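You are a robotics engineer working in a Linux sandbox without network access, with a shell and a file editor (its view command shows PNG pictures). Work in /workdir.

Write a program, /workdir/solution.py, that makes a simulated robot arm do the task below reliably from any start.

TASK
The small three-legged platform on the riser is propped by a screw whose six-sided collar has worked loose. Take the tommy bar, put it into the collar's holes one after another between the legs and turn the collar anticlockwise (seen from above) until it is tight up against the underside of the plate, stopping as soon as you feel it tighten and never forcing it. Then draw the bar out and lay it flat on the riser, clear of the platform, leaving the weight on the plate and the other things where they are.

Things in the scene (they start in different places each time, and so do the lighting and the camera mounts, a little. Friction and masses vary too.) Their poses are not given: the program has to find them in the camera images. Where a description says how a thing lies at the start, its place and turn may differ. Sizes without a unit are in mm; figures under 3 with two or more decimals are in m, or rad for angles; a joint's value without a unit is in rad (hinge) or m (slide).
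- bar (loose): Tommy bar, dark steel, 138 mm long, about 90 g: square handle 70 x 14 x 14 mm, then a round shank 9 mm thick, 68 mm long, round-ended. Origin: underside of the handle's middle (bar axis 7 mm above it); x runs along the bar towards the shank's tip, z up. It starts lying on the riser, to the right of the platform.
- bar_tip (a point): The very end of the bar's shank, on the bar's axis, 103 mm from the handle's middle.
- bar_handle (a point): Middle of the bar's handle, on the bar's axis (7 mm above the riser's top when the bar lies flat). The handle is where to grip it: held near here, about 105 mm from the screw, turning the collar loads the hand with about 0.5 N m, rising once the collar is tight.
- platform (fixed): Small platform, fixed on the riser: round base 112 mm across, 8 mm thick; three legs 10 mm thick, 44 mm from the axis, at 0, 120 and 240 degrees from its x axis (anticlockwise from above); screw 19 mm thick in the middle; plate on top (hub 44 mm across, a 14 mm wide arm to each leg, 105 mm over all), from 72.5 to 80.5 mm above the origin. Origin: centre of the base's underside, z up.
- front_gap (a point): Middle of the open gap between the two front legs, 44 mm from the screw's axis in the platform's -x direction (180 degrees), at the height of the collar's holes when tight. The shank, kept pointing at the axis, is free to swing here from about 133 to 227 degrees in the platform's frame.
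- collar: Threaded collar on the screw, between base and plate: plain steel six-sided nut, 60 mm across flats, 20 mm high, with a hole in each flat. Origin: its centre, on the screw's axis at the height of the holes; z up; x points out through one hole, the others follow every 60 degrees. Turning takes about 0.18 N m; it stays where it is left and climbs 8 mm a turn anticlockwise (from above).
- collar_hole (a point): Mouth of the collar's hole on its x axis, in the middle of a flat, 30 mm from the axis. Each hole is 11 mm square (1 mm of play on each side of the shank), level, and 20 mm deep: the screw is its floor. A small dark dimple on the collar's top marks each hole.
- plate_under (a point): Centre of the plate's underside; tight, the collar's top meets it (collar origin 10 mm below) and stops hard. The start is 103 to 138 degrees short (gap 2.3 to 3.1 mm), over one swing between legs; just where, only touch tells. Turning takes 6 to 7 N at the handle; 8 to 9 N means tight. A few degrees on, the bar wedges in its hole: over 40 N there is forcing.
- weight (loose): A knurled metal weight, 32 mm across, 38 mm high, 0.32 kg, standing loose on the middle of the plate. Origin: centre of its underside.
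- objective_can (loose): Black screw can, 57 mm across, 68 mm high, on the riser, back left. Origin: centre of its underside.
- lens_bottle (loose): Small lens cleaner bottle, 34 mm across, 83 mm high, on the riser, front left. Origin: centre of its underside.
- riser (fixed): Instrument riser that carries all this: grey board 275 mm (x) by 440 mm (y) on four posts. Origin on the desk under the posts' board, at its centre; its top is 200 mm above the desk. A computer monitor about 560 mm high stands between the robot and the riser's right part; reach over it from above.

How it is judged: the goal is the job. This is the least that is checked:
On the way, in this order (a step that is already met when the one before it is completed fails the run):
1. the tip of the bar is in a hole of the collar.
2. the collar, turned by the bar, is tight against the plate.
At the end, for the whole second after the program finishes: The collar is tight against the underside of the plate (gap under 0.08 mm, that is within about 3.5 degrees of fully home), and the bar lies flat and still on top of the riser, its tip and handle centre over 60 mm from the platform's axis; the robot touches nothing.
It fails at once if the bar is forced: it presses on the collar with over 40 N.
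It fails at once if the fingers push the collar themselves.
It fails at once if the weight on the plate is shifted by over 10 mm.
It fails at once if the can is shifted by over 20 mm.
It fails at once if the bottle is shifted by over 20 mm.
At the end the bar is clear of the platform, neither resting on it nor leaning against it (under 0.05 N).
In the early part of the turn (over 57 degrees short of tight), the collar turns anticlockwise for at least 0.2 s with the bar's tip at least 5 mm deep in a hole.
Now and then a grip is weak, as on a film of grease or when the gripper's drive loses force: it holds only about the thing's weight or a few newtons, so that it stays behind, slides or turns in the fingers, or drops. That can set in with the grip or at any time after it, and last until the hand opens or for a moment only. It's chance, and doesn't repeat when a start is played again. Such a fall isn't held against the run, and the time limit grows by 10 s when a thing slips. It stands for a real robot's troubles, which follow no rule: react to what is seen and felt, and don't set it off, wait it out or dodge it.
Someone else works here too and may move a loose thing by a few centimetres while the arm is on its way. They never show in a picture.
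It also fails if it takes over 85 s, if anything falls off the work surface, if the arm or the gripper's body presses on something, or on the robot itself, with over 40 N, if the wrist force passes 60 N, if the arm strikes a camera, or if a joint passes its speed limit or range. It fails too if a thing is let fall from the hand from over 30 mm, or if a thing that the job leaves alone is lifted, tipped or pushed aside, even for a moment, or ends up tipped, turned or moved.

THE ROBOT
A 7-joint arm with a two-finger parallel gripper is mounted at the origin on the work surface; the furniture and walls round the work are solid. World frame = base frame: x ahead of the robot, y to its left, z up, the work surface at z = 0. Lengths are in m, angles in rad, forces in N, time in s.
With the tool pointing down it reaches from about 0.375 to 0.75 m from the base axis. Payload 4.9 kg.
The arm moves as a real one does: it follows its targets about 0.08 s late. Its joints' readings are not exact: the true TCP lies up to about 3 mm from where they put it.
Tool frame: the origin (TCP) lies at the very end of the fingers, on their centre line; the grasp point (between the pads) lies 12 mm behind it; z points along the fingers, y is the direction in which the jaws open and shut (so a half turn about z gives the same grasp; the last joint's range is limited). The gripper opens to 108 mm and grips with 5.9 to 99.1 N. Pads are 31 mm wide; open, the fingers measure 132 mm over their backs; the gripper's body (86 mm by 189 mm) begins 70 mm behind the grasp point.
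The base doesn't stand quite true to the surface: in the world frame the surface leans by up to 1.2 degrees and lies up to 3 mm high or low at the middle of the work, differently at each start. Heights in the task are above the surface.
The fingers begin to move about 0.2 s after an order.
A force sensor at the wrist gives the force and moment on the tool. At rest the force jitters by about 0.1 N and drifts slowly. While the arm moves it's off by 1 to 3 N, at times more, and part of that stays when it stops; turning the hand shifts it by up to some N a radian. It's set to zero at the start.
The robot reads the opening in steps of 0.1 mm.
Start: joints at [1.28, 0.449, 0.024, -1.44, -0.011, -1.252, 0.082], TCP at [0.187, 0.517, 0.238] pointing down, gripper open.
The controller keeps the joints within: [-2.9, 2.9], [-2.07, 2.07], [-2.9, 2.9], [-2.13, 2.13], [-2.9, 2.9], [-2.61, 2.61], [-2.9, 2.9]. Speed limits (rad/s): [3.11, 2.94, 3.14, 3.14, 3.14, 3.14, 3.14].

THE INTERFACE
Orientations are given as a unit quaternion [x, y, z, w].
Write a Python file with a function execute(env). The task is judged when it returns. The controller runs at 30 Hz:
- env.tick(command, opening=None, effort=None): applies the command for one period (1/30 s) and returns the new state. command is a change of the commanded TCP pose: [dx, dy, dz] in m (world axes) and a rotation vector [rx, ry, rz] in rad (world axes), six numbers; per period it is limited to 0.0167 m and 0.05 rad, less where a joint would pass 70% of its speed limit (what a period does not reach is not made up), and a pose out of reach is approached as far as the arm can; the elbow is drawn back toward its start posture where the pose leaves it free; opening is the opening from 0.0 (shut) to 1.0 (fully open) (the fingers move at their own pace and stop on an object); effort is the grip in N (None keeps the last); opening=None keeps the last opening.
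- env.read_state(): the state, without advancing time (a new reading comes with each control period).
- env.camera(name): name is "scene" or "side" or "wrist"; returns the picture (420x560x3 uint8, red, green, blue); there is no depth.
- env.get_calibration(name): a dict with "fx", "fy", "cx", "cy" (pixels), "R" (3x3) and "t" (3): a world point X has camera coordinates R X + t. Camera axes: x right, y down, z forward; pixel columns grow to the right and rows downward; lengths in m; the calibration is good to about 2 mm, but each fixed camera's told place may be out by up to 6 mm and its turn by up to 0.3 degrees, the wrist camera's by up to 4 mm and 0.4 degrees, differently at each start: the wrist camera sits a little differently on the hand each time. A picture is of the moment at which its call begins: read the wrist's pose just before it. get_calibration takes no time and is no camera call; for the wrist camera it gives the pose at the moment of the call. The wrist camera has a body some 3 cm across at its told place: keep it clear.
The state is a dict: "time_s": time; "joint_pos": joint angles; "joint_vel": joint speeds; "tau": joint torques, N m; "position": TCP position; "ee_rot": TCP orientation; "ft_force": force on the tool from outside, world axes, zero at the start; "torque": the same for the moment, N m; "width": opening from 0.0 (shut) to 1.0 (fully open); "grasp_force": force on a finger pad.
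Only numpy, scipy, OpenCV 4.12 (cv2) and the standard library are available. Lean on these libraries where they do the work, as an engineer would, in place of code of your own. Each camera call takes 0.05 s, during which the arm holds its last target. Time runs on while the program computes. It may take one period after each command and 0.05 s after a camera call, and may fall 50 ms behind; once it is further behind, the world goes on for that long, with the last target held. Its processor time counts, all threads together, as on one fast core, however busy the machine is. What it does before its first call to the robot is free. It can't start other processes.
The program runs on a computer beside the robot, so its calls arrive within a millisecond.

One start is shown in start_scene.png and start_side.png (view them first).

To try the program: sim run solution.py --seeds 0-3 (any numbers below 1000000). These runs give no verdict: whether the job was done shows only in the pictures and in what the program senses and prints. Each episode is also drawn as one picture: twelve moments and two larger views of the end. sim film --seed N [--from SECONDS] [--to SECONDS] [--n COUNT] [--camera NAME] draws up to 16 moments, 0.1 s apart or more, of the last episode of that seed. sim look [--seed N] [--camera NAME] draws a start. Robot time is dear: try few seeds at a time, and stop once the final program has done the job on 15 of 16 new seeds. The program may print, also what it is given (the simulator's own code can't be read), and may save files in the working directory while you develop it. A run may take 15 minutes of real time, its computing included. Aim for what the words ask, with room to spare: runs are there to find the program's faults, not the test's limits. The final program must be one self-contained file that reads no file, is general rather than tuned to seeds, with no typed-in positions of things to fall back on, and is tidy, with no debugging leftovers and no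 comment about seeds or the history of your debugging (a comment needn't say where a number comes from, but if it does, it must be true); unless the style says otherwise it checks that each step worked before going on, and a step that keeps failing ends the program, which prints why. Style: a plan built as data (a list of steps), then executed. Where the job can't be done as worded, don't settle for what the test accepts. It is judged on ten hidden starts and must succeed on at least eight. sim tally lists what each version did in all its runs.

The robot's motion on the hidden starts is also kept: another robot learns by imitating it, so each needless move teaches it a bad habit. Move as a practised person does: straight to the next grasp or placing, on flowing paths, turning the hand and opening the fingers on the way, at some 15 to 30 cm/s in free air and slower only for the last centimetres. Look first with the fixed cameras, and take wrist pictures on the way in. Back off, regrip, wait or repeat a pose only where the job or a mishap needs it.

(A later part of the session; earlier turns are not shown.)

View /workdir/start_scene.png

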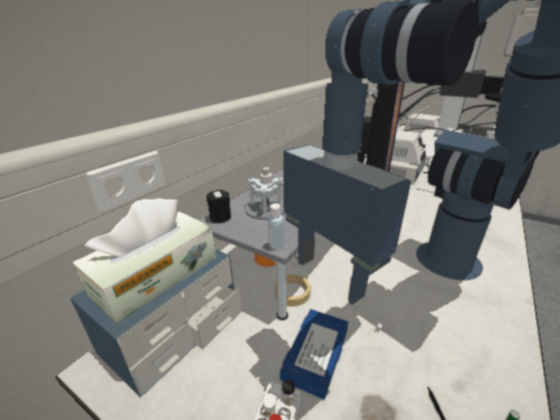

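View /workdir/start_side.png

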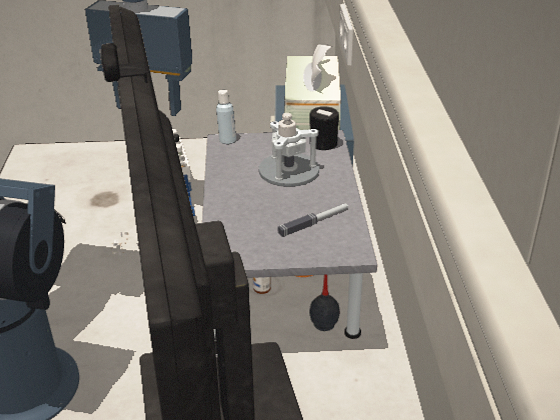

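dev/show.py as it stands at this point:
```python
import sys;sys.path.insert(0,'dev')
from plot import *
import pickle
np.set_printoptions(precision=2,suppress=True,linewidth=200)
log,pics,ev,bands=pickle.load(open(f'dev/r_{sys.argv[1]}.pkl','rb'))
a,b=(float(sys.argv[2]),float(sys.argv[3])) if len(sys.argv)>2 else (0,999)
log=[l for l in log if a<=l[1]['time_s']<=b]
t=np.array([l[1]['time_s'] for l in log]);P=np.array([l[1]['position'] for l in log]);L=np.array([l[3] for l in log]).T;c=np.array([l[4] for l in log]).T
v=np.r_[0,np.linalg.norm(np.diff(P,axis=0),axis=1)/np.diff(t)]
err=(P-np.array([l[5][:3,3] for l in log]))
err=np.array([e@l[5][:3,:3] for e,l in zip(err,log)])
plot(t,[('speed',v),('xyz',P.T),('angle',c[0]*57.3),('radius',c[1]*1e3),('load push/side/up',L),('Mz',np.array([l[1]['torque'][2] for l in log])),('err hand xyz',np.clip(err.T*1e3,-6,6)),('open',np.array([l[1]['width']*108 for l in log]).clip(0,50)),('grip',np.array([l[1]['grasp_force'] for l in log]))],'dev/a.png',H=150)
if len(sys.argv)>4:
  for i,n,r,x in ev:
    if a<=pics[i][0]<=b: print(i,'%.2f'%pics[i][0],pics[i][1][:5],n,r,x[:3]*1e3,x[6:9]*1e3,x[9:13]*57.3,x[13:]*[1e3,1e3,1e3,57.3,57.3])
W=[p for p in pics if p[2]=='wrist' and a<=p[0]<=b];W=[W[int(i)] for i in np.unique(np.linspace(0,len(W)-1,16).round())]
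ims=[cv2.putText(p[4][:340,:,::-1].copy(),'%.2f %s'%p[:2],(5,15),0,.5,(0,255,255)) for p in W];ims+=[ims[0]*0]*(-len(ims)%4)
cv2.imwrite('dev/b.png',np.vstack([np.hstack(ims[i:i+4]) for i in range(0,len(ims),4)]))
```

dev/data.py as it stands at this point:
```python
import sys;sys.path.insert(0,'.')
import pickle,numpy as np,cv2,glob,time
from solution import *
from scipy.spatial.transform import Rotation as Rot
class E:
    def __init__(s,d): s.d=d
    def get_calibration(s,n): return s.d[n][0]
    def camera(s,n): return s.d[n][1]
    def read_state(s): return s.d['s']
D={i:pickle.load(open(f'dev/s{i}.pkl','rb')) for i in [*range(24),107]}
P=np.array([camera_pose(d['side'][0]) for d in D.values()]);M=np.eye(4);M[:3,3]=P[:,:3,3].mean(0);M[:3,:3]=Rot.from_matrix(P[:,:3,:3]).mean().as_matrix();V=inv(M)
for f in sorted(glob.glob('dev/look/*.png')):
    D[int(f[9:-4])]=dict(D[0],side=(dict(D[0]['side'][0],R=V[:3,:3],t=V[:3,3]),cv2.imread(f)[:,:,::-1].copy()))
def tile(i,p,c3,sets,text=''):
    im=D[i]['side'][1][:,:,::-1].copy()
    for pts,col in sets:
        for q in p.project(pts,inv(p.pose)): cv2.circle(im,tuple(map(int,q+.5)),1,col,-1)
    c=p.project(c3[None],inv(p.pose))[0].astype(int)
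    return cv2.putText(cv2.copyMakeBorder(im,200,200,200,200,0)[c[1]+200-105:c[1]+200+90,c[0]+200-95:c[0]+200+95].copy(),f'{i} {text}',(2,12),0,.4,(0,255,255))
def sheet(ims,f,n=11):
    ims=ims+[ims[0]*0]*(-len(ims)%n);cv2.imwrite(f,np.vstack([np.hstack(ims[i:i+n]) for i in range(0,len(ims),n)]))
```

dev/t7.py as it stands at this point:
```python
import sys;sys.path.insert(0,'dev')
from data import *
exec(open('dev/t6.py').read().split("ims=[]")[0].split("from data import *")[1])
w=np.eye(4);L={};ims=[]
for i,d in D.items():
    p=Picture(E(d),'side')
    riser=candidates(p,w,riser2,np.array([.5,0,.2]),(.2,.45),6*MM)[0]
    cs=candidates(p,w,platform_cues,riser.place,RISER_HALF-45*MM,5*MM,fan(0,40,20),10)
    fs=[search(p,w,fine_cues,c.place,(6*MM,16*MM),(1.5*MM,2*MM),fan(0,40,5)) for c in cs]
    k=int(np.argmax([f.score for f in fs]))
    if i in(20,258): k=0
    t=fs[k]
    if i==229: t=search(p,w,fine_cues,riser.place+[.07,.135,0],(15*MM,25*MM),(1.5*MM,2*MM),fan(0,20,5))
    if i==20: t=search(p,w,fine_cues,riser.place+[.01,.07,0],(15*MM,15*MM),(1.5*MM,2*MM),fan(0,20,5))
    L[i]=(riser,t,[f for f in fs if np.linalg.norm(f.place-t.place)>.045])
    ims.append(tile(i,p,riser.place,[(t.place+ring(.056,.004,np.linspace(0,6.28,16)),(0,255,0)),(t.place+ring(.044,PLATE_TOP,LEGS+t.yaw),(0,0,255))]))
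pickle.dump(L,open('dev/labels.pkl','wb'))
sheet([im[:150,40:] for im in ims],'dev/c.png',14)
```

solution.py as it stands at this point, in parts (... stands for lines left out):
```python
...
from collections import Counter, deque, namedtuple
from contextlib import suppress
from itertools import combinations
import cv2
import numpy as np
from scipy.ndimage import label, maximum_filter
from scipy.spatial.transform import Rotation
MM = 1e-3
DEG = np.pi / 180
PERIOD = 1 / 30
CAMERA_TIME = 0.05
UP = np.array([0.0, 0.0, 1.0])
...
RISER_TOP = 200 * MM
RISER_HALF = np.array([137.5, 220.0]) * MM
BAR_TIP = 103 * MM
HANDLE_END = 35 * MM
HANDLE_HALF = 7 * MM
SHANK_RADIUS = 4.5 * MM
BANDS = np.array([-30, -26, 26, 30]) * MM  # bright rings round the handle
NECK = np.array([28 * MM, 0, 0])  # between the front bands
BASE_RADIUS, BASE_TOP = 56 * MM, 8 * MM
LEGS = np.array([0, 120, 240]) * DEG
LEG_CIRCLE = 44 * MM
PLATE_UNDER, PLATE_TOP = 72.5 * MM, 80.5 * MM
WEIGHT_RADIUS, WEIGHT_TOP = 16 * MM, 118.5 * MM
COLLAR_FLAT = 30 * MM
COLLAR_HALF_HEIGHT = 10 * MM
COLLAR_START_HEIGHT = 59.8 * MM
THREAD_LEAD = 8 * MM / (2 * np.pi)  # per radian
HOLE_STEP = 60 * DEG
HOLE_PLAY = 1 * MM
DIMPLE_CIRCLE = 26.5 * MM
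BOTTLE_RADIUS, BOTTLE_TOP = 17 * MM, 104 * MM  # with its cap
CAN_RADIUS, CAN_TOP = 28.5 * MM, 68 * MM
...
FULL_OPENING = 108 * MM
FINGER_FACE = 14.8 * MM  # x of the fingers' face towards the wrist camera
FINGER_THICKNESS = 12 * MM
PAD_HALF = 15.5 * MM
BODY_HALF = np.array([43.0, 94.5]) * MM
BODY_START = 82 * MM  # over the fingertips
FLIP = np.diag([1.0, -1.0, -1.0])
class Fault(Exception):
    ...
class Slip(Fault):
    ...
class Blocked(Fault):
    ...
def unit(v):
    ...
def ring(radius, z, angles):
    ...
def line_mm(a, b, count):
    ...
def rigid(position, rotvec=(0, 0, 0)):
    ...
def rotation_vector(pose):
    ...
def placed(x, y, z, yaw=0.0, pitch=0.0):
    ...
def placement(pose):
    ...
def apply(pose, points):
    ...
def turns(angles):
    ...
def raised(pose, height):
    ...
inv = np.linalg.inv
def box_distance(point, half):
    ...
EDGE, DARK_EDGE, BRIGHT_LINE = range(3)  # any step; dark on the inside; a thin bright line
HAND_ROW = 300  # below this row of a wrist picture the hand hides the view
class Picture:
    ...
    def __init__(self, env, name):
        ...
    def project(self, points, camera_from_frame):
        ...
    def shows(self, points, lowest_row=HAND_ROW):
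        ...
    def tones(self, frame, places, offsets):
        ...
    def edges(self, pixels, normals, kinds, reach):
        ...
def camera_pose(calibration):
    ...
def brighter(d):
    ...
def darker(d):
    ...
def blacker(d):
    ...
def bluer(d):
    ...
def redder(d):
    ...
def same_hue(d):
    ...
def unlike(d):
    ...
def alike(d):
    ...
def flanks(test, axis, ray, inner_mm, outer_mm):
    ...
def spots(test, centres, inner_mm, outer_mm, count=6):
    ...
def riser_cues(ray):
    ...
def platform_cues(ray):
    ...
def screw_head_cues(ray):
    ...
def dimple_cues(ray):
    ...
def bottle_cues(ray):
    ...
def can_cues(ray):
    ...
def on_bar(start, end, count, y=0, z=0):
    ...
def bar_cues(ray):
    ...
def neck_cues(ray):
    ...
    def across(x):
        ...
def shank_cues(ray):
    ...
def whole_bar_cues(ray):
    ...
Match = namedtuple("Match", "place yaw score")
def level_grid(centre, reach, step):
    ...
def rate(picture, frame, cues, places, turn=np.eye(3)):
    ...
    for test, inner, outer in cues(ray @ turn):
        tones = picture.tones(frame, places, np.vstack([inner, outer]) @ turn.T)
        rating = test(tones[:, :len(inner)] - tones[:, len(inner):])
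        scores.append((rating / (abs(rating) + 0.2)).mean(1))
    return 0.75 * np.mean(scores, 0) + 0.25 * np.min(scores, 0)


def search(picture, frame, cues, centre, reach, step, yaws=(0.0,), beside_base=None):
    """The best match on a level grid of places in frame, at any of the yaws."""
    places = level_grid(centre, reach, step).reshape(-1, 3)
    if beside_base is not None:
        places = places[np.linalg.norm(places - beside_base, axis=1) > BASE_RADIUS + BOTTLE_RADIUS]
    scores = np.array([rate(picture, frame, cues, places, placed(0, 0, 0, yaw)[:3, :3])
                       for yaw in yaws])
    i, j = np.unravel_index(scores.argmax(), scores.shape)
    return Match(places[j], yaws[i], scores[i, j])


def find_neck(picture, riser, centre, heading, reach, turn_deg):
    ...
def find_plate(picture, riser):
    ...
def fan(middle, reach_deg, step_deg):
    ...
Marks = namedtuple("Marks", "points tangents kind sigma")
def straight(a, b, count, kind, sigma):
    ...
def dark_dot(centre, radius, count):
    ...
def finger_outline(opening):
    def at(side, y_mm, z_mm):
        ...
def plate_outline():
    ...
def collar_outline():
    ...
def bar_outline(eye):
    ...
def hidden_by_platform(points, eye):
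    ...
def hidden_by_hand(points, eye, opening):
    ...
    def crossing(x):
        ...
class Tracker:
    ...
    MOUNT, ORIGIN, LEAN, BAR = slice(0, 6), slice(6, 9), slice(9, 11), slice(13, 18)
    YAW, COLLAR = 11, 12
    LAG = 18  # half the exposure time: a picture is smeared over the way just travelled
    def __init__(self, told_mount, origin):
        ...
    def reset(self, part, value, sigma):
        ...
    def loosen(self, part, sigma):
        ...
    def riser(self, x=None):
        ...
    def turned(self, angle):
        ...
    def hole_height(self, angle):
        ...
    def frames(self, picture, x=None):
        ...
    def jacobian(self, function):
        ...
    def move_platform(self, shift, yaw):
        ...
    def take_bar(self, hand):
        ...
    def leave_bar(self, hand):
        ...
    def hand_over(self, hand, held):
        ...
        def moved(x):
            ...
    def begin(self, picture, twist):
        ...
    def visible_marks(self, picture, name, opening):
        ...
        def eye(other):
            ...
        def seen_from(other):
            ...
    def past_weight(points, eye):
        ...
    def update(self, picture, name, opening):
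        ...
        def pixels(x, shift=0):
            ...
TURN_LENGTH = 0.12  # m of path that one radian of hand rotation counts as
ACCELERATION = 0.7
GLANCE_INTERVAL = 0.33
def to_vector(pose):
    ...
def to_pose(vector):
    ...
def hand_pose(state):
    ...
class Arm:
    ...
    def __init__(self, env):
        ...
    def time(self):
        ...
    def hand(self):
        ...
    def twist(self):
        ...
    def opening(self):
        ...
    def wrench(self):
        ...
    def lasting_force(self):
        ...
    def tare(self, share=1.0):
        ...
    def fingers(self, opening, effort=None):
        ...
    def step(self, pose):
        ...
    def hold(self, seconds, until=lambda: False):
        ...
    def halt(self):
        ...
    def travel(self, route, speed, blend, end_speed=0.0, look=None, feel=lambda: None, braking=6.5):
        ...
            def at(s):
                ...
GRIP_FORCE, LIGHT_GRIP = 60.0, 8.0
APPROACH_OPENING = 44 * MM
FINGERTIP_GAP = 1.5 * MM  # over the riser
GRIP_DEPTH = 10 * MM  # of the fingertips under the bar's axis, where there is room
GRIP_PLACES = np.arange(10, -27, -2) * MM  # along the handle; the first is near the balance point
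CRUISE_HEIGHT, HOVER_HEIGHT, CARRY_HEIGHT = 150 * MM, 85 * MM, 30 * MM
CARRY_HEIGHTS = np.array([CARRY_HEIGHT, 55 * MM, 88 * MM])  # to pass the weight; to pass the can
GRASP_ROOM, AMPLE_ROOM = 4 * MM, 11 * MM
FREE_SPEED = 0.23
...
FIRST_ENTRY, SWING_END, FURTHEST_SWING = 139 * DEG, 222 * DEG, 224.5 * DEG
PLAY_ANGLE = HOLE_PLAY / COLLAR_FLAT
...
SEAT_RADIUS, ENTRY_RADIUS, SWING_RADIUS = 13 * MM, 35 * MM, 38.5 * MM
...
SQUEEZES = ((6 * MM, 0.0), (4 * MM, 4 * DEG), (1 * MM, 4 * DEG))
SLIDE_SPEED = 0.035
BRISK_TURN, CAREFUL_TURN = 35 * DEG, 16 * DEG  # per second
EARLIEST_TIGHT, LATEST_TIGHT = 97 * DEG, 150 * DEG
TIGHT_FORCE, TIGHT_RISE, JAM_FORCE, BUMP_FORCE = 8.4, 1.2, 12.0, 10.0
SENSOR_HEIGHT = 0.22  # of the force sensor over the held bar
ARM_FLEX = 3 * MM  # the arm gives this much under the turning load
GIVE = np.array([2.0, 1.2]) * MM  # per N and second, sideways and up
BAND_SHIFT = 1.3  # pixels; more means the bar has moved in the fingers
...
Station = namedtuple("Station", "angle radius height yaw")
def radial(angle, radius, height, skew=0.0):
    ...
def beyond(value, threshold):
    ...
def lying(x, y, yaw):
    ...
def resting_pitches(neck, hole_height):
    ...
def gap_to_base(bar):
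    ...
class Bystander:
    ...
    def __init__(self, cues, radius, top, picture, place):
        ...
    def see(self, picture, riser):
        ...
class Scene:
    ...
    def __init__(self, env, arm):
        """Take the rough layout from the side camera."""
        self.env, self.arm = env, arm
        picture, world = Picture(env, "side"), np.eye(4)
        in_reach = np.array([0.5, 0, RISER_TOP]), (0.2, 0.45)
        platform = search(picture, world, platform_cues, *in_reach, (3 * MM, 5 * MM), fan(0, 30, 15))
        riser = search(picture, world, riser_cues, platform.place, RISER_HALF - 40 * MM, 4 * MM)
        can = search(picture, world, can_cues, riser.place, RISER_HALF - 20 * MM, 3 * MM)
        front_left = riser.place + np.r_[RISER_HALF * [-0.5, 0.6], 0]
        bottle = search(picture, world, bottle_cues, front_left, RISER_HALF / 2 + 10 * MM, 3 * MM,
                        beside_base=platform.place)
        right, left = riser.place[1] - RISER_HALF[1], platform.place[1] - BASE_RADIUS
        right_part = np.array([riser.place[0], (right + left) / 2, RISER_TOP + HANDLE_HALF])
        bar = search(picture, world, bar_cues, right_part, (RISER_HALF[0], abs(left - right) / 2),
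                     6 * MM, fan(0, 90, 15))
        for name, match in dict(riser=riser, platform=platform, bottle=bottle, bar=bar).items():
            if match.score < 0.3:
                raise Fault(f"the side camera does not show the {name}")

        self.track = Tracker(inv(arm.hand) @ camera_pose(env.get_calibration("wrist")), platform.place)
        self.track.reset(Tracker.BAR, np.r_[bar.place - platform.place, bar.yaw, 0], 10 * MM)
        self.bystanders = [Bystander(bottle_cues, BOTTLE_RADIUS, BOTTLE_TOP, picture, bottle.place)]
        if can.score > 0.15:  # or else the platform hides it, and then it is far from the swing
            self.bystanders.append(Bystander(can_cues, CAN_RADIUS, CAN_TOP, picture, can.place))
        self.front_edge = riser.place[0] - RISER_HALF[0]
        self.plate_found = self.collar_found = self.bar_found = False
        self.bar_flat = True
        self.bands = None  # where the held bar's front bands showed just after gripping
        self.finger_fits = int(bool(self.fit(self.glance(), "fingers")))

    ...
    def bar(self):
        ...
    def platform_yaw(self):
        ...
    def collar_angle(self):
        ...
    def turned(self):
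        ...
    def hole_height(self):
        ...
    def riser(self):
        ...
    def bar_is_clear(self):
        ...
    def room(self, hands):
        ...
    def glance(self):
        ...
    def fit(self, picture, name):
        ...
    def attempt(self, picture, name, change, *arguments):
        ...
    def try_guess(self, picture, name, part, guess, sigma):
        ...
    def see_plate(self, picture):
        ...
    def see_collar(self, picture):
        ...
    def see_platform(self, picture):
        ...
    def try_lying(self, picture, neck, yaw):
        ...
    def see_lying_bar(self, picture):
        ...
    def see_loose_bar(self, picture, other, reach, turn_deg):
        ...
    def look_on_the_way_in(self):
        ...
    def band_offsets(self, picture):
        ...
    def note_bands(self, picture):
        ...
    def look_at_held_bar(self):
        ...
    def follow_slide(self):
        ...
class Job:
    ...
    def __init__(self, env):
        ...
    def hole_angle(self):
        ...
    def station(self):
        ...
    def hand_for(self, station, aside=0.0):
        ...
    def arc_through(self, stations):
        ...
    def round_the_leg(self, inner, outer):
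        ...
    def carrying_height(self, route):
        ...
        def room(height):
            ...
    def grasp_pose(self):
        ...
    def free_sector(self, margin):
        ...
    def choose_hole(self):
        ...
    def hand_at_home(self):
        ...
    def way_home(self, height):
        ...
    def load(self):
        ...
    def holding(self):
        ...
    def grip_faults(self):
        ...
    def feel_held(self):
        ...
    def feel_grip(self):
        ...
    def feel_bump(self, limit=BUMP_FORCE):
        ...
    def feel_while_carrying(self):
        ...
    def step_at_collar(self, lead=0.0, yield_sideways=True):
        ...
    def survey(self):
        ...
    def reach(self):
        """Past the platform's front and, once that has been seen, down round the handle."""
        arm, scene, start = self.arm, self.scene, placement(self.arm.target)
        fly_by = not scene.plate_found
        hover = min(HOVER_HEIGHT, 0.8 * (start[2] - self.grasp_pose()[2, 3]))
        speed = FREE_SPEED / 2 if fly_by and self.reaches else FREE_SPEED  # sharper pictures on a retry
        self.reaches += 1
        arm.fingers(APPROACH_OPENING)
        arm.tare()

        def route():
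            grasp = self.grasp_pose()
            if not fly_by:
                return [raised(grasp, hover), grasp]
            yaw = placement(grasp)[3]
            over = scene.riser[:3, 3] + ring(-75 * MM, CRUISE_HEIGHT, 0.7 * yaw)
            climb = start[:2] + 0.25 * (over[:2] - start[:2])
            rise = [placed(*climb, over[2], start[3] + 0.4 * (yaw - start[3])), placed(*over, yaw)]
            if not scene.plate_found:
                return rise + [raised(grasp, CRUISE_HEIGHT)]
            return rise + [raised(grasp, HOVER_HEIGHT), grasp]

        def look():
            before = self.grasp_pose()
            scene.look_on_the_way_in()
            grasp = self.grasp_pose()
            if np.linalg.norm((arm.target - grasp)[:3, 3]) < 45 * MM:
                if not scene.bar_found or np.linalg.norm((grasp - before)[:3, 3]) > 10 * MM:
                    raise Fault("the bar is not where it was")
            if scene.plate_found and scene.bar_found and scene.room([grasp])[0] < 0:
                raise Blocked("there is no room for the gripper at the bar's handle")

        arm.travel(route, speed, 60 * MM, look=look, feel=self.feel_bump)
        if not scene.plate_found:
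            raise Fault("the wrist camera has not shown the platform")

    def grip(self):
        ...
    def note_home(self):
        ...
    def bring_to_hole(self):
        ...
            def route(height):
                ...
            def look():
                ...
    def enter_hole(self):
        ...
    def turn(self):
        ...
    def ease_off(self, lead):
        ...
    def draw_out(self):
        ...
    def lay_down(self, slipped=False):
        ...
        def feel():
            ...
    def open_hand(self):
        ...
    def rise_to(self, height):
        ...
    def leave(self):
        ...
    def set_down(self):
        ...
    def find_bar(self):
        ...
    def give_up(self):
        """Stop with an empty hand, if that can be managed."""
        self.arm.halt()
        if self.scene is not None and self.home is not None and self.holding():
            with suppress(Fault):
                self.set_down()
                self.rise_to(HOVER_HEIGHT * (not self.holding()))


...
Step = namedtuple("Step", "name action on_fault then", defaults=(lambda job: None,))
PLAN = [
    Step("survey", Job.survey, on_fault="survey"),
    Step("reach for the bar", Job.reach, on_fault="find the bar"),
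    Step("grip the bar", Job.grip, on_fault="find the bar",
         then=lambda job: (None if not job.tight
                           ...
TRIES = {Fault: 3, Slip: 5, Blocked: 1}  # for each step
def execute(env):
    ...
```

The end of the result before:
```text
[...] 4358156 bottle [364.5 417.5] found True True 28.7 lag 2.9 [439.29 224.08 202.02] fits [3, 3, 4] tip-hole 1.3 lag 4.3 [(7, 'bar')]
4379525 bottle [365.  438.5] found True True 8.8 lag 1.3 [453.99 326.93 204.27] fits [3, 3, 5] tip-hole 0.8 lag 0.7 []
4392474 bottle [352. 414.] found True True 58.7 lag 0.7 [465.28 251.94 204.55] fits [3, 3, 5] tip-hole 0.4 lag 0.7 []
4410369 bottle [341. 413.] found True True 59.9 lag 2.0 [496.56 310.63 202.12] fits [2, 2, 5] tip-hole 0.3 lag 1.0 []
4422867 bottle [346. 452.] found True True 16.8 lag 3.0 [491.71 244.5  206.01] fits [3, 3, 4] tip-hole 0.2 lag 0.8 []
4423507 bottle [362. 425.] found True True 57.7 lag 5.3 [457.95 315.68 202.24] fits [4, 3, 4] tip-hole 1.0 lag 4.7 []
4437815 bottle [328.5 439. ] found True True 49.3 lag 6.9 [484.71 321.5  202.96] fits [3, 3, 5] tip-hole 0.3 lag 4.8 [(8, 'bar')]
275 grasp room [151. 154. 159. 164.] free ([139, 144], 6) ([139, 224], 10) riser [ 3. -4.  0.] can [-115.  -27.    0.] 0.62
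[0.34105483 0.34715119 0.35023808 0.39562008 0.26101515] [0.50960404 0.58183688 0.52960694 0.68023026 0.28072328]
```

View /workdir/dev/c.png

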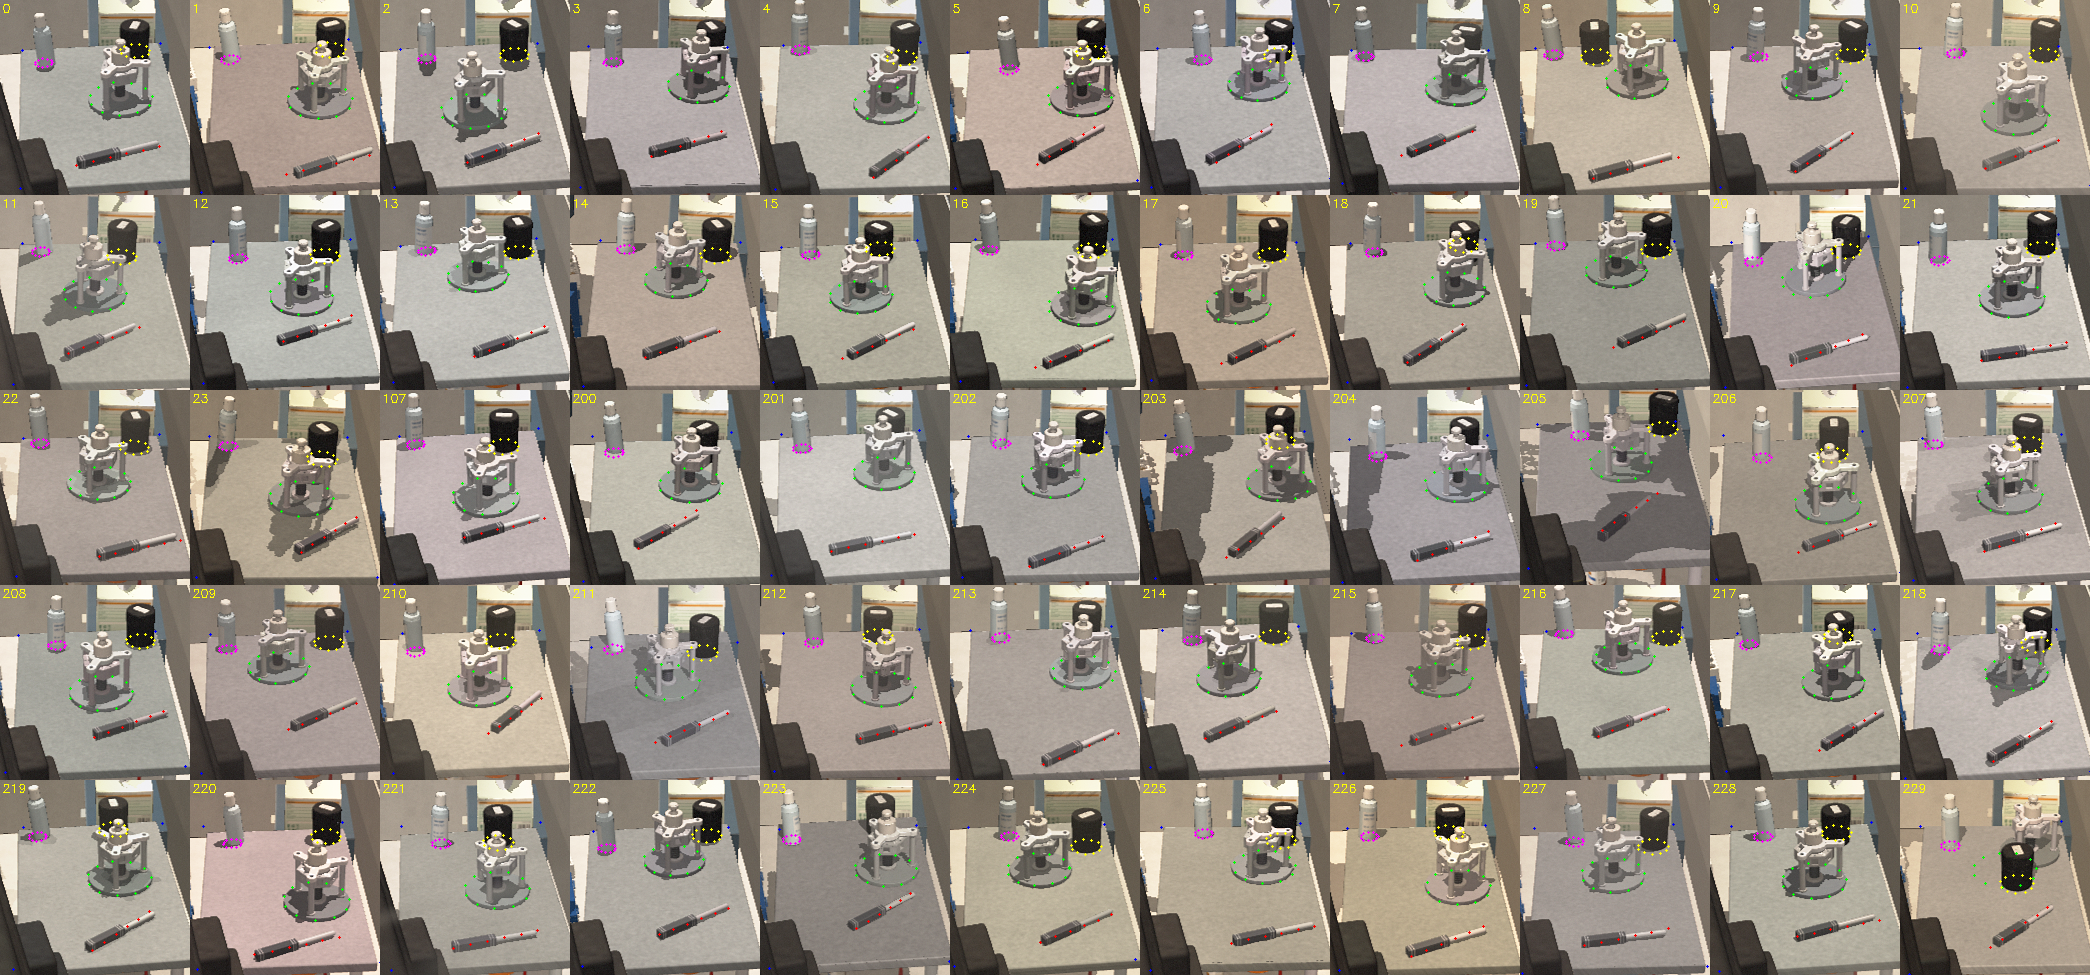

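```bash
cd /workdir && python3 - <<'E'
s=open('solution.py').read()
a='''        if self.scene is not None and self.home is not None and self.holding():
            with suppress(Fault):
                self.set_down()
                self.rise_to(HOVER_HEIGHT * (not self.holding()))
'''
b='''        if self.home is not None and self.holding():
            with suppress(Fault):
                self.set_down()
                self.open_hand()
                self.rise_to(HOVER_HEIGHT)
'''
assert a in s
open('solution.py','w').write(s.replace(a,b))
E
for s in 107 232; do sim run dev/rec.py --seeds $s | grep -v drawn; done; sim tally | tail -2
```

```text
seed 107: ran (26.47 s, 0.57 s of it while the program computed)
  peaks (forces smoothed over 0.04 s; joint_speed as a share of its limit): {'wrist_N': 10.29, 'joint_speed': 0.59}
  printed:
      0.0 survey 
      3.6 reach  plat [462. 232. 203.] yaw 9 bottle [array([344., 447.]), array([504., 400.])] bar [ -14.6 -103.     7.    19.5   -0. ] minroom 4.1
      4.2 grip   [16.  -0.2  5.  -0.1 -0.1] minroom 4.0
      4.2 bring  hole 6.0 end -8.6 skew 0 room 4.1
    4.2 s, bring it to a hole: the bar could only be gripped awkwardly where it was
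      6.1 set    maxF [1.2 1.1 3. ] minroom 4.1
      6.3 find   flat True [  -3.9 -133.6    7.    19.2    0. ] minroom 18.9
      6.9 reach  plat [462. 233. 202.] yaw 9 bottle [array([344., 447.]), array([504., 400.])] bar [  -3.9 -133.7    7.    19.1    0. ] minroom 13.1
      7.4 grip   [-10.1   0.1   5.1   0.1  -0. ] minroom 13.5
      8.9 bring  hole 186.0 end 222.0 skew 0 room 46.3 minroom 11.8
      9.6 enter  max [0.9 0.1 0.5] give [0. 0.] minroom 24.9
     11.2 turn   med 7.3 max [2.8 7.6 1.3] turned 34 minroom 23.4
     11.8 draw   max [1.8 1.6 0.8] give [-0.1  0. ] collar-bar 2.8 found True minroom 23.1
     13.1 bring  hole 161.4 end 222.0 skew 0 room 46.4 minroom 45.0
     13.8 enter  max [0.6 0.1 0.7] give [0. 0.] minroom 25.3
     16.1 turn   med 7.2 max [2.3 7.4 1.9] turned 94 minroom 23.6
     16.7 draw   max [1.2 1.1 1.4] give [-0.1 -0.2] collar-bar 2.4 found True minroom 22.9
     18.0 bring  hole 161.0 end 222.0 skew 0 room 46.4 minroom 44.8
     18.7 enter  max [0.7 0.1 0.6] give [0. 0.] minroom 25.3
     21.8 turn   med 6.8 max [ 1.8 11.4  2.4] turned 137 TIGHT minroom 23.5
     22.3 draw   max [1.1 1.7 0.8] give [-0.1 -0.1] collar-bar 1.7 found True minroom 23.2
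     24.2 lay    maxF [3.3 1.3 2.5] minroom 12.1
     25.0 leave   minroom 12.4
    Done: the collar turned under 7.2 N and came tight after 135 degrees; the bar lies on the riser.
    key 4341428 lag -0.2 bands max 0.02 misfits [(7, 'plate'), (7, 'plate')]
1 run
seed 232: ran (23.98 s, 0.5 s of it while the program computed)
  peaks (forces smoothed over 0.04 s; joint_speed as a share of its limit): {'wrist_N': 9.58, 'joint_speed': 0.53}
  printed:
      0.0 survey 
      4.1 reach  plat [484. 329. 201.] yaw -2 bottle [array([391., 407.]), array([535., 420.])] bar [ -62.8 -250.1    7.    30.6   -0. ] minroom 46.7
      4.6 grip   [-10.3  -0.2   4.9  -0.1  -0.1] minroom 137.9
      6.4 bring  hole 185.4 end 224.5 skew 0 room 34.6 minroom 26.6
      7.1 enter  max [0.7 0.2 2.4] give [ 0.  -0.4] minroom 25.0
      8.8 turn   med 6.9 max [1.7 7.  2.7] turned 37 minroom 22.9
      9.4 draw   max [1.3 0.6 2.6] give [-0.  -0.9] collar-bar 0.0 found True minroom 22.5
     10.7 bring  hole 161.7 end 224.4 skew 4 room 6.5 minroom 6.6
     11.4 enter  max [0.7 0.1 2.5] give [ 0.  -0.3] minroom 6.3
     13.8 turn   med 6.9 max [2.7 7.1 2.8] turned 97 minroom 7.8
     14.3 draw   max [1.2 0.5 2.2] give [-0.  -1.1] collar-bar 0.1 found True minroom 22.8
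     15.6 bring  hole 161.5 end 224.4 skew 4 room 6.0 minroom 6.2
     16.4 enter  max [0.9 0.1 2.1] give [ 0.  -0.2] minroom 5.8
     19.1 turn   med 6.7 max [ 2.1 10.2  4.2] turned 132 TIGHT minroom 7.3
     19.6 draw   max [1.  0.5 3. ] give [ 0.  -1.1] collar-bar -0.9 found True minroom 23.9
     21.7 lay    maxF [2.  1.4 1.8] minroom 26.7
     22.5 leave   minroom 139.1
    Done: the collar turned under 6.9 N and came tight after 128 degrees; the bar lies on the riser.
    key 4452701 lag 11.1 bands max 0.05 misfits []
1 run
version 9, dev/rec.py: 2 runs, on seeds 107,232; peak wrist force 10 N, highest fall 0 mm, largest shift of a thing to be left alone 0 mm
The program as it stands hasn't run.
```

```bash
cd /workdir && for s in 229 275; do sim run dev/rec.py --seeds $s | grep -v drawn; done; sim tally | tail -2
```

```text
seed 229: ran (11.95 s, 0.72 s of it while the program computed)
  peaks (forces smoothed over 0.04 s; joint_speed as a share of its limit): {'wrist_N': 3.55, 'joint_speed': 0.21}
  printed:
      0.0 survey 
      3.4 reach  plat [447. 290. 202.] yaw 0 bottle [array([357., 387.]), array([472., 256.])] bar [   7.2 -190.6    7.    43.     0. ] minroom 38.2
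    3.4 s, reach for the bar: the wrist camera has not shown the platform
      3.6 find   flat True [   6.5 -189.6    7.    43.4   -0. ] minroom 86.5
      7.0 reach  plat [447. 289. 202.] yaw 0 bottle [array([357., 387.]), array([472., 256.])] bar [   6.7 -190.     7.    42.9   -0. ] minroom 48.4
    7.0 s, reach for the bar: the wrist camera has not shown the platform
      7.2 find   flat True [   6.5 -189.4    7.    43.3    0. ] minroom 86.5
     10.6 reach  plat [447. 289. 202.] yaw 0 bottle [array([357., 387.]), array([472., 256.])] bar [   6.6 -189.6    7.    42.9   -0. ] minroom 48.9
    10.6 s, reach for the bar: the wrist camera has not shown the platform
    Giving up: the step 'reach for the bar' cannot be done.
    key 4342812 lag 7.1 bands max 0.00 misfits []
1 run
seed 275: ran (8.17 s, 0.34 s of it while the program computed)
  peaks (forces smoothed over 0.04 s; joint_speed as a share of its limit): {'wrist_N': 4.07, 'joint_speed': 0.3}; upsets: ['bar was moved 21 mm at 2.2 s']
  printed:
      0.0 survey 
      4.0 reach  plat [490. 349. 201.] yaw -7 bottle [array([364., 406.]), array([372., 322.])] bar [ -61.3 -275.8    7.    20.6   -0. ] minroom 42.6
      4.5 grip   [-9.9 -0.1  5.2  0.  -0. ] minroom 128.2
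      4.5 bring  hole 174.3 end 144.5 skew 4 room 128.5
    4.5 s, bring it to a hole: the bottle or the can stands in the way of the swing
    Giving up: the step 'bring it to a hole' cannot be done.
    key 4234253 lag 3.4 bands max 0.00 misfits []
1 run
version 9, dev/rec.py: 4 runs, on seeds 107,229,232,275; peak wrist force 10 N, highest fall 0 mm, largest shift of a thing to be left alone 0 mm
The program as it stands hasn't run.
```

```bash
cd /workdir && python3 dev/show.py 4342812 0.5 3.5; cp dev/b.png dev/c.png; python3 dev/show.py 4234253 0.5 3.0
```

View /workdir/dev/c.png

View /workdir/dev/b.png

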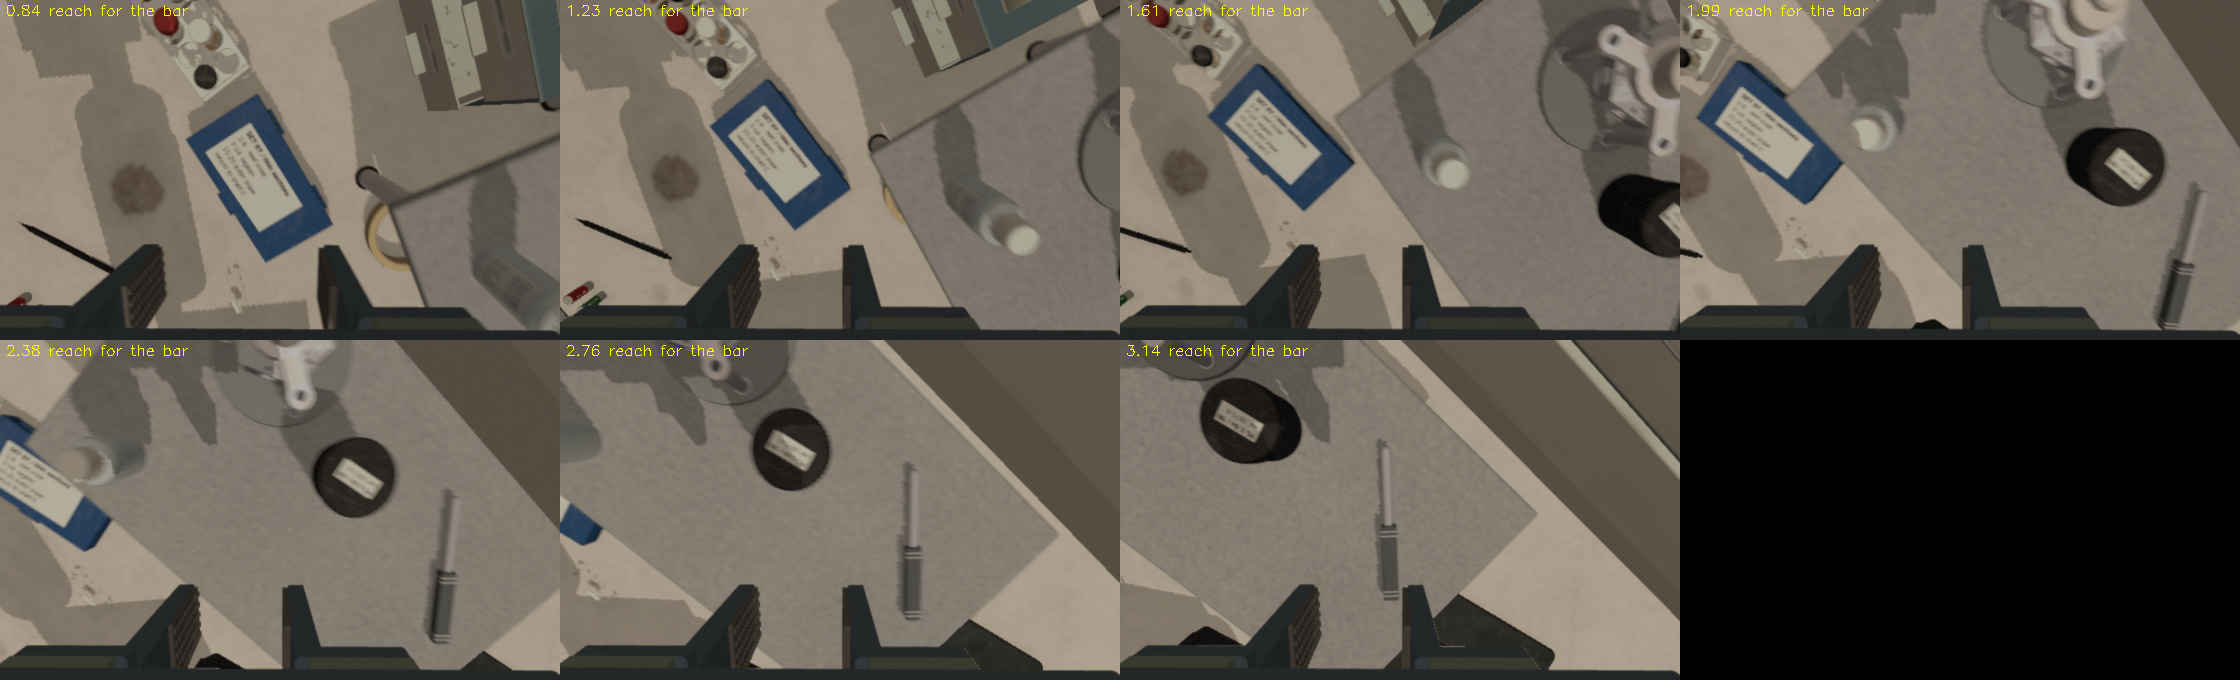

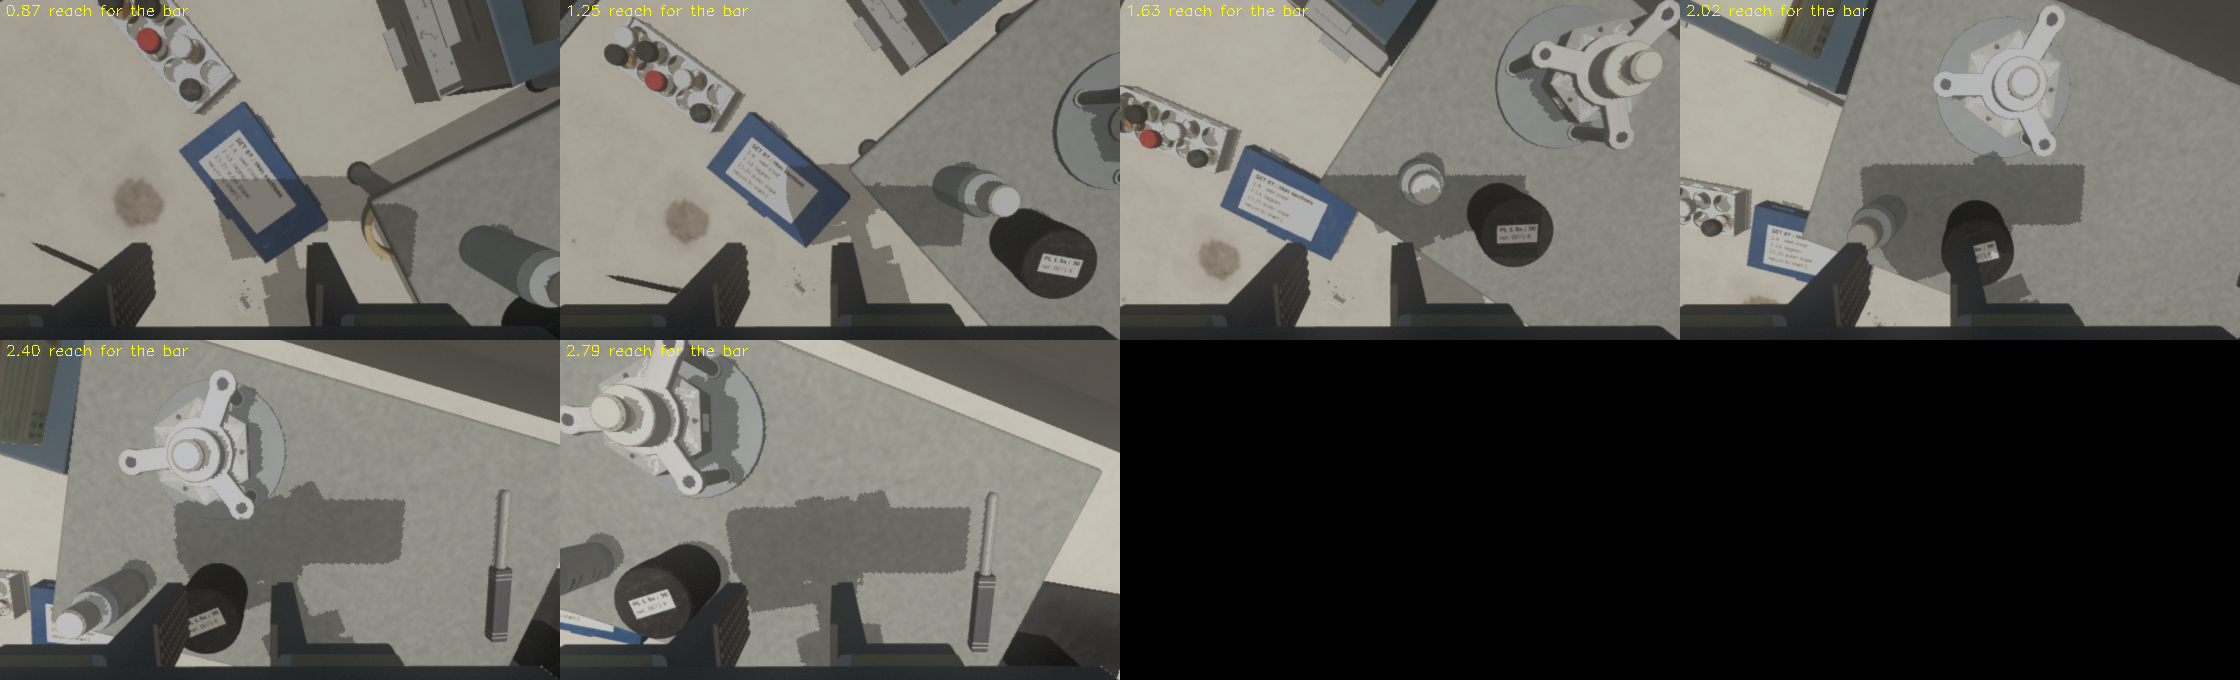

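```bash
cd /workdir && python3 - <<'E'
s=open('solution.py').read()
def rep(a,b,n=1):
    global s
    assert s.count(a)==n,(a,s.count(a))
    s=s.replace(a,b)
rep('''yaws=(0.0,), beside_base=None):
    """The best match on a level grid of places in frame, at any of the yaws."""
    places = level_grid(centre, reach, step).reshape(-1, 3)
    if beside_base is not None:
        places = places[np.linalg.norm(places - beside_base, axis=1) > BASE_RADIUS + BOTTLE_RADIUS]
''','''yaws=(0.0,), taken=(0, -1)):
    """The best match on a level grid in frame, at any of the yaws, outside a taken (centre, radius)."""
    places = level_grid(centre, reach, step).reshape(-1, 3)
    places = places[np.linalg.norm(places - taken[0], axis=1) > taken[1]]
''')
rep("beside_base=platform.place)","taken=(platform.place, BASE_RADIUS + BOTTLE_RADIUS))")
rep('''        front_left = riser''','''        can_shows = can.score > 0.15  # else the platform hides it, and it is far from the swing
        if can_shows and np.linalg.norm(can.place - platform.place) < BASE_RADIUS:
            # The black can has passed for the screw.
            platform = search(picture, world, platform_cues, riser.place, RISER_HALF - 40 * MM, 3 * MM,
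                              fan(0, 30, 15), taken=(can.place, BASE_RADIUS + CAN_RADIUS))
        front_left = riser''')
rep('''        if can.score > 0.15:  # or else the platform hides it, and then it is far from the swing
''','''        if can_shows:
''')
rep('''        speed = FREE_SPEED / 2 if fly_by and self.reaches else FREE_SPEED  # sharper pictures on a retry
''','''        speed, cruise = FREE_SPEED, CRUISE_HEIGHT
        if fly_by and self.reaches:  # sharper pictures and a wider view on a retry
            speed, cruise = FREE_SPEED / 2, CRUISE_HEIGHT + self.reaches * 55 * MM
''')
rep("ring(-75 * MM, CRUISE_HEIGHT, 0.7 * yaw)","ring(-75 * MM, cruise, 0.7 * yaw)")
rep("raised(grasp, CRUISE_HEIGHT)]","raised(grasp, cruise)]")
open('solution.py','w').write(s)
E
cat > dev/t13.py <<'E'
import sys;sys.path.insert(0,'dev')
from data import *
import solution as S
L=pickle.load(open('dev/labels.pkl','rb'));se=S.search
log,pics,_,_=pickle.load(open('dev/r_4342812.pkl','rb'));D['229r']=dict(D[0],side=pics[0][3:5])
for i,d in D.items():
    M=[]
    def s2(*a,**k):
        m=se(*a,**k);M.append((a[2].__name__,m));return m
    S.search=s2;e=E(d)
    try: Scene(e,Arm(e))
    except Fault as f: print(i,f)
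    P=[m for n,m in M if n[:4]=='plat']
    if len(P)>1 or i=='229r': print(i,P,[m for n,m in M if n[:3]=='can'])
    if i in L and np.linalg.norm(P[-1].place-L[i][1].place)>.02: print(i,'off',(P[-1].place-L[i][1].place)*1e3)
E
python3 dev/t13.py
```

```text
20 off [  3.5 -23.    0. ]
229 [Match(place=array([0.45 , 0.255, 0.2  ]), yaw=np.float64(0.5235987755982988), score=np.float32(0.3471512)), Match(place=array([0.446, 0.045, 0.2  ]), yaw=np.float64(0.5235987755982988), score=np.float32(0.33301458))] [Match(place=array([0.468, 0.214, 0.2  ]), yaw=0.0, score=np.float32(0.53076017))]
229 off [ -48.5 -275.     0. ]
229r [Match(place=array([0.447, 0.29 , 0.2  ]), yaw=np.float64(-0.5235987755982988), score=np.float32(0.34934005)), Match(place=array([0.453, 0.082, 0.2  ]), yaw=np.float64(-0.2617993877991494), score=np.float32(0.3294614))] [Match(place=array([0.469, 0.245, 0.2  ]), yaw=0.0, score=np.float32(0.48162144))]
```

```bash
cd /workdir && python3 - <<'E'
s=open('solution.py').read()
i=s.index("            # The black can has passed");j=s.index("        front_left = riser")
s=s[:i]+'''            # The can has passed for the screw, which it hides: the platform stands behind it.
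            sight = unit((can.place - picture.pose[:3, 3]) * [1, 1, 0])
            platform = platform._replace(place=can.place + 2 * BASE_RADIUS * sight)
'''+s[j:]
open('solution.py','w').write(s)
E
sim run dev/rec.py --seeds 229 | grep -v drawn;  sim run dev/rec.py --seeds 211 | grep -v drawn; sim tally | tail -2
```

```text
seed 229: ran (13.74 s, 0.31 s of it while the program computed)
  peaks (forces smoothed over 0.04 s; joint_speed as a share of its limit): {'wrist_N': 6.97, 'joint_speed': 0.32}
  printed:
      0.0 survey 
      4.1 reach  plat [504. 357. 204.] yaw -1 bottle [array([355., 387.]), array([474., 251.])] bar [ -49.9 -257.4    7.    43.7    0. ] minroom 35.5
      4.6 grip   [-10.3  -0.1   4.7  -0.   -0.1] minroom 36.5
      6.4 bring  hole 204.4 end 224.7 skew 0 room 37.3 minroom 18.9
      7.1 enter  max [0.6 0.4 0.5] give [0. 0.] minroom 25.7
      8.2 turn   med 6.5 max [1.6 6.8 1. ] turned 19 minroom 7.1
      8.8 draw   max [0.8 0.3 0.7] give [0. 0.] collar-bar -0.1 found True minroom 11.8
      8.8 bring  hole 221.7 end 224.5 skew 4 room 17.7
    8.8 s, bring it to a hole: the bottle or the can stands in the way of the swing
    Giving up: the step 'bring it to a hole' cannot be done.
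    key 4342812 lag 7.3 bands max 0.06 misfits [(6, 'plate')]
1 run
seed 211: ran (19.08 s, 0.57 s of it while the program computed)
  peaks (forces smoothed over 0.04 s; joint_speed as a share of its limit): {'wrist_N': 10.58, 'joint_speed': 0.58}; upsets: ['bar was moved 22 mm at 2.4 s']
  printed:
      0.0 survey 
      3.8 reach  plat [443. 267. 202.] yaw 6 bottle [array([349., 408.]), array([521., 394.])] bar [  32.1 -148.4    7.    35.     0. ] minroom 25.8
      4.3 grip   [-10.1   0.1   5.1   0.   -0. ] minroom 29.6
      6.4 bring  hole 147.6 end 221.9 skew 0 room 36.8 minroom 14.1
      7.1 enter  max [0.7 0.2 0.7] give [0. 0.] minroom 25.5
      9.8 turn   med 7.0 max [2.1 7.2 1.8] turned 73 minroom 24.3
     10.3 draw   max [1.1 1.4 0.6] give [-0.1 -0.1] collar-bar 1.9 found True minroom 24.2
     11.6 bring  hole 160.7 end 222.0 skew 0 room 38.0 minroom 38.1
     12.4 enter  max [0.7 0.1 0.5] give [0. 0.] minroom 25.5
     14.2 turn   med 7.1 max [ 2.1 11.8  1.6] turned 106 TIGHT minroom 24.2
     14.8 draw   max [1.5 0.9 0.6] give [ 0. -0.] collar-bar 1.1 found True minroom 24.8
     16.8 lay    maxF [2.3 1.2 1.2] minroom 19.2
     17.6 leave   minroom 30.8
    Done: the collar turned under 7.2 N and came tight after 103 degrees; the bar lies on the riser.
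    key 4310452 lag 5.2 bands max 0.06 misfits [(8, 'bar'), (13, 'plate'), (13, 'plate'), (27, 'plate')]
1 run
version 9, dev/rec.py: 6 runs, on seeds 107,211,229,232,275; peak wrist force 11 N, highest fall 0 mm, largest shift of a thing to be left alone 0 mm
The program as it stands hasn't run.
```

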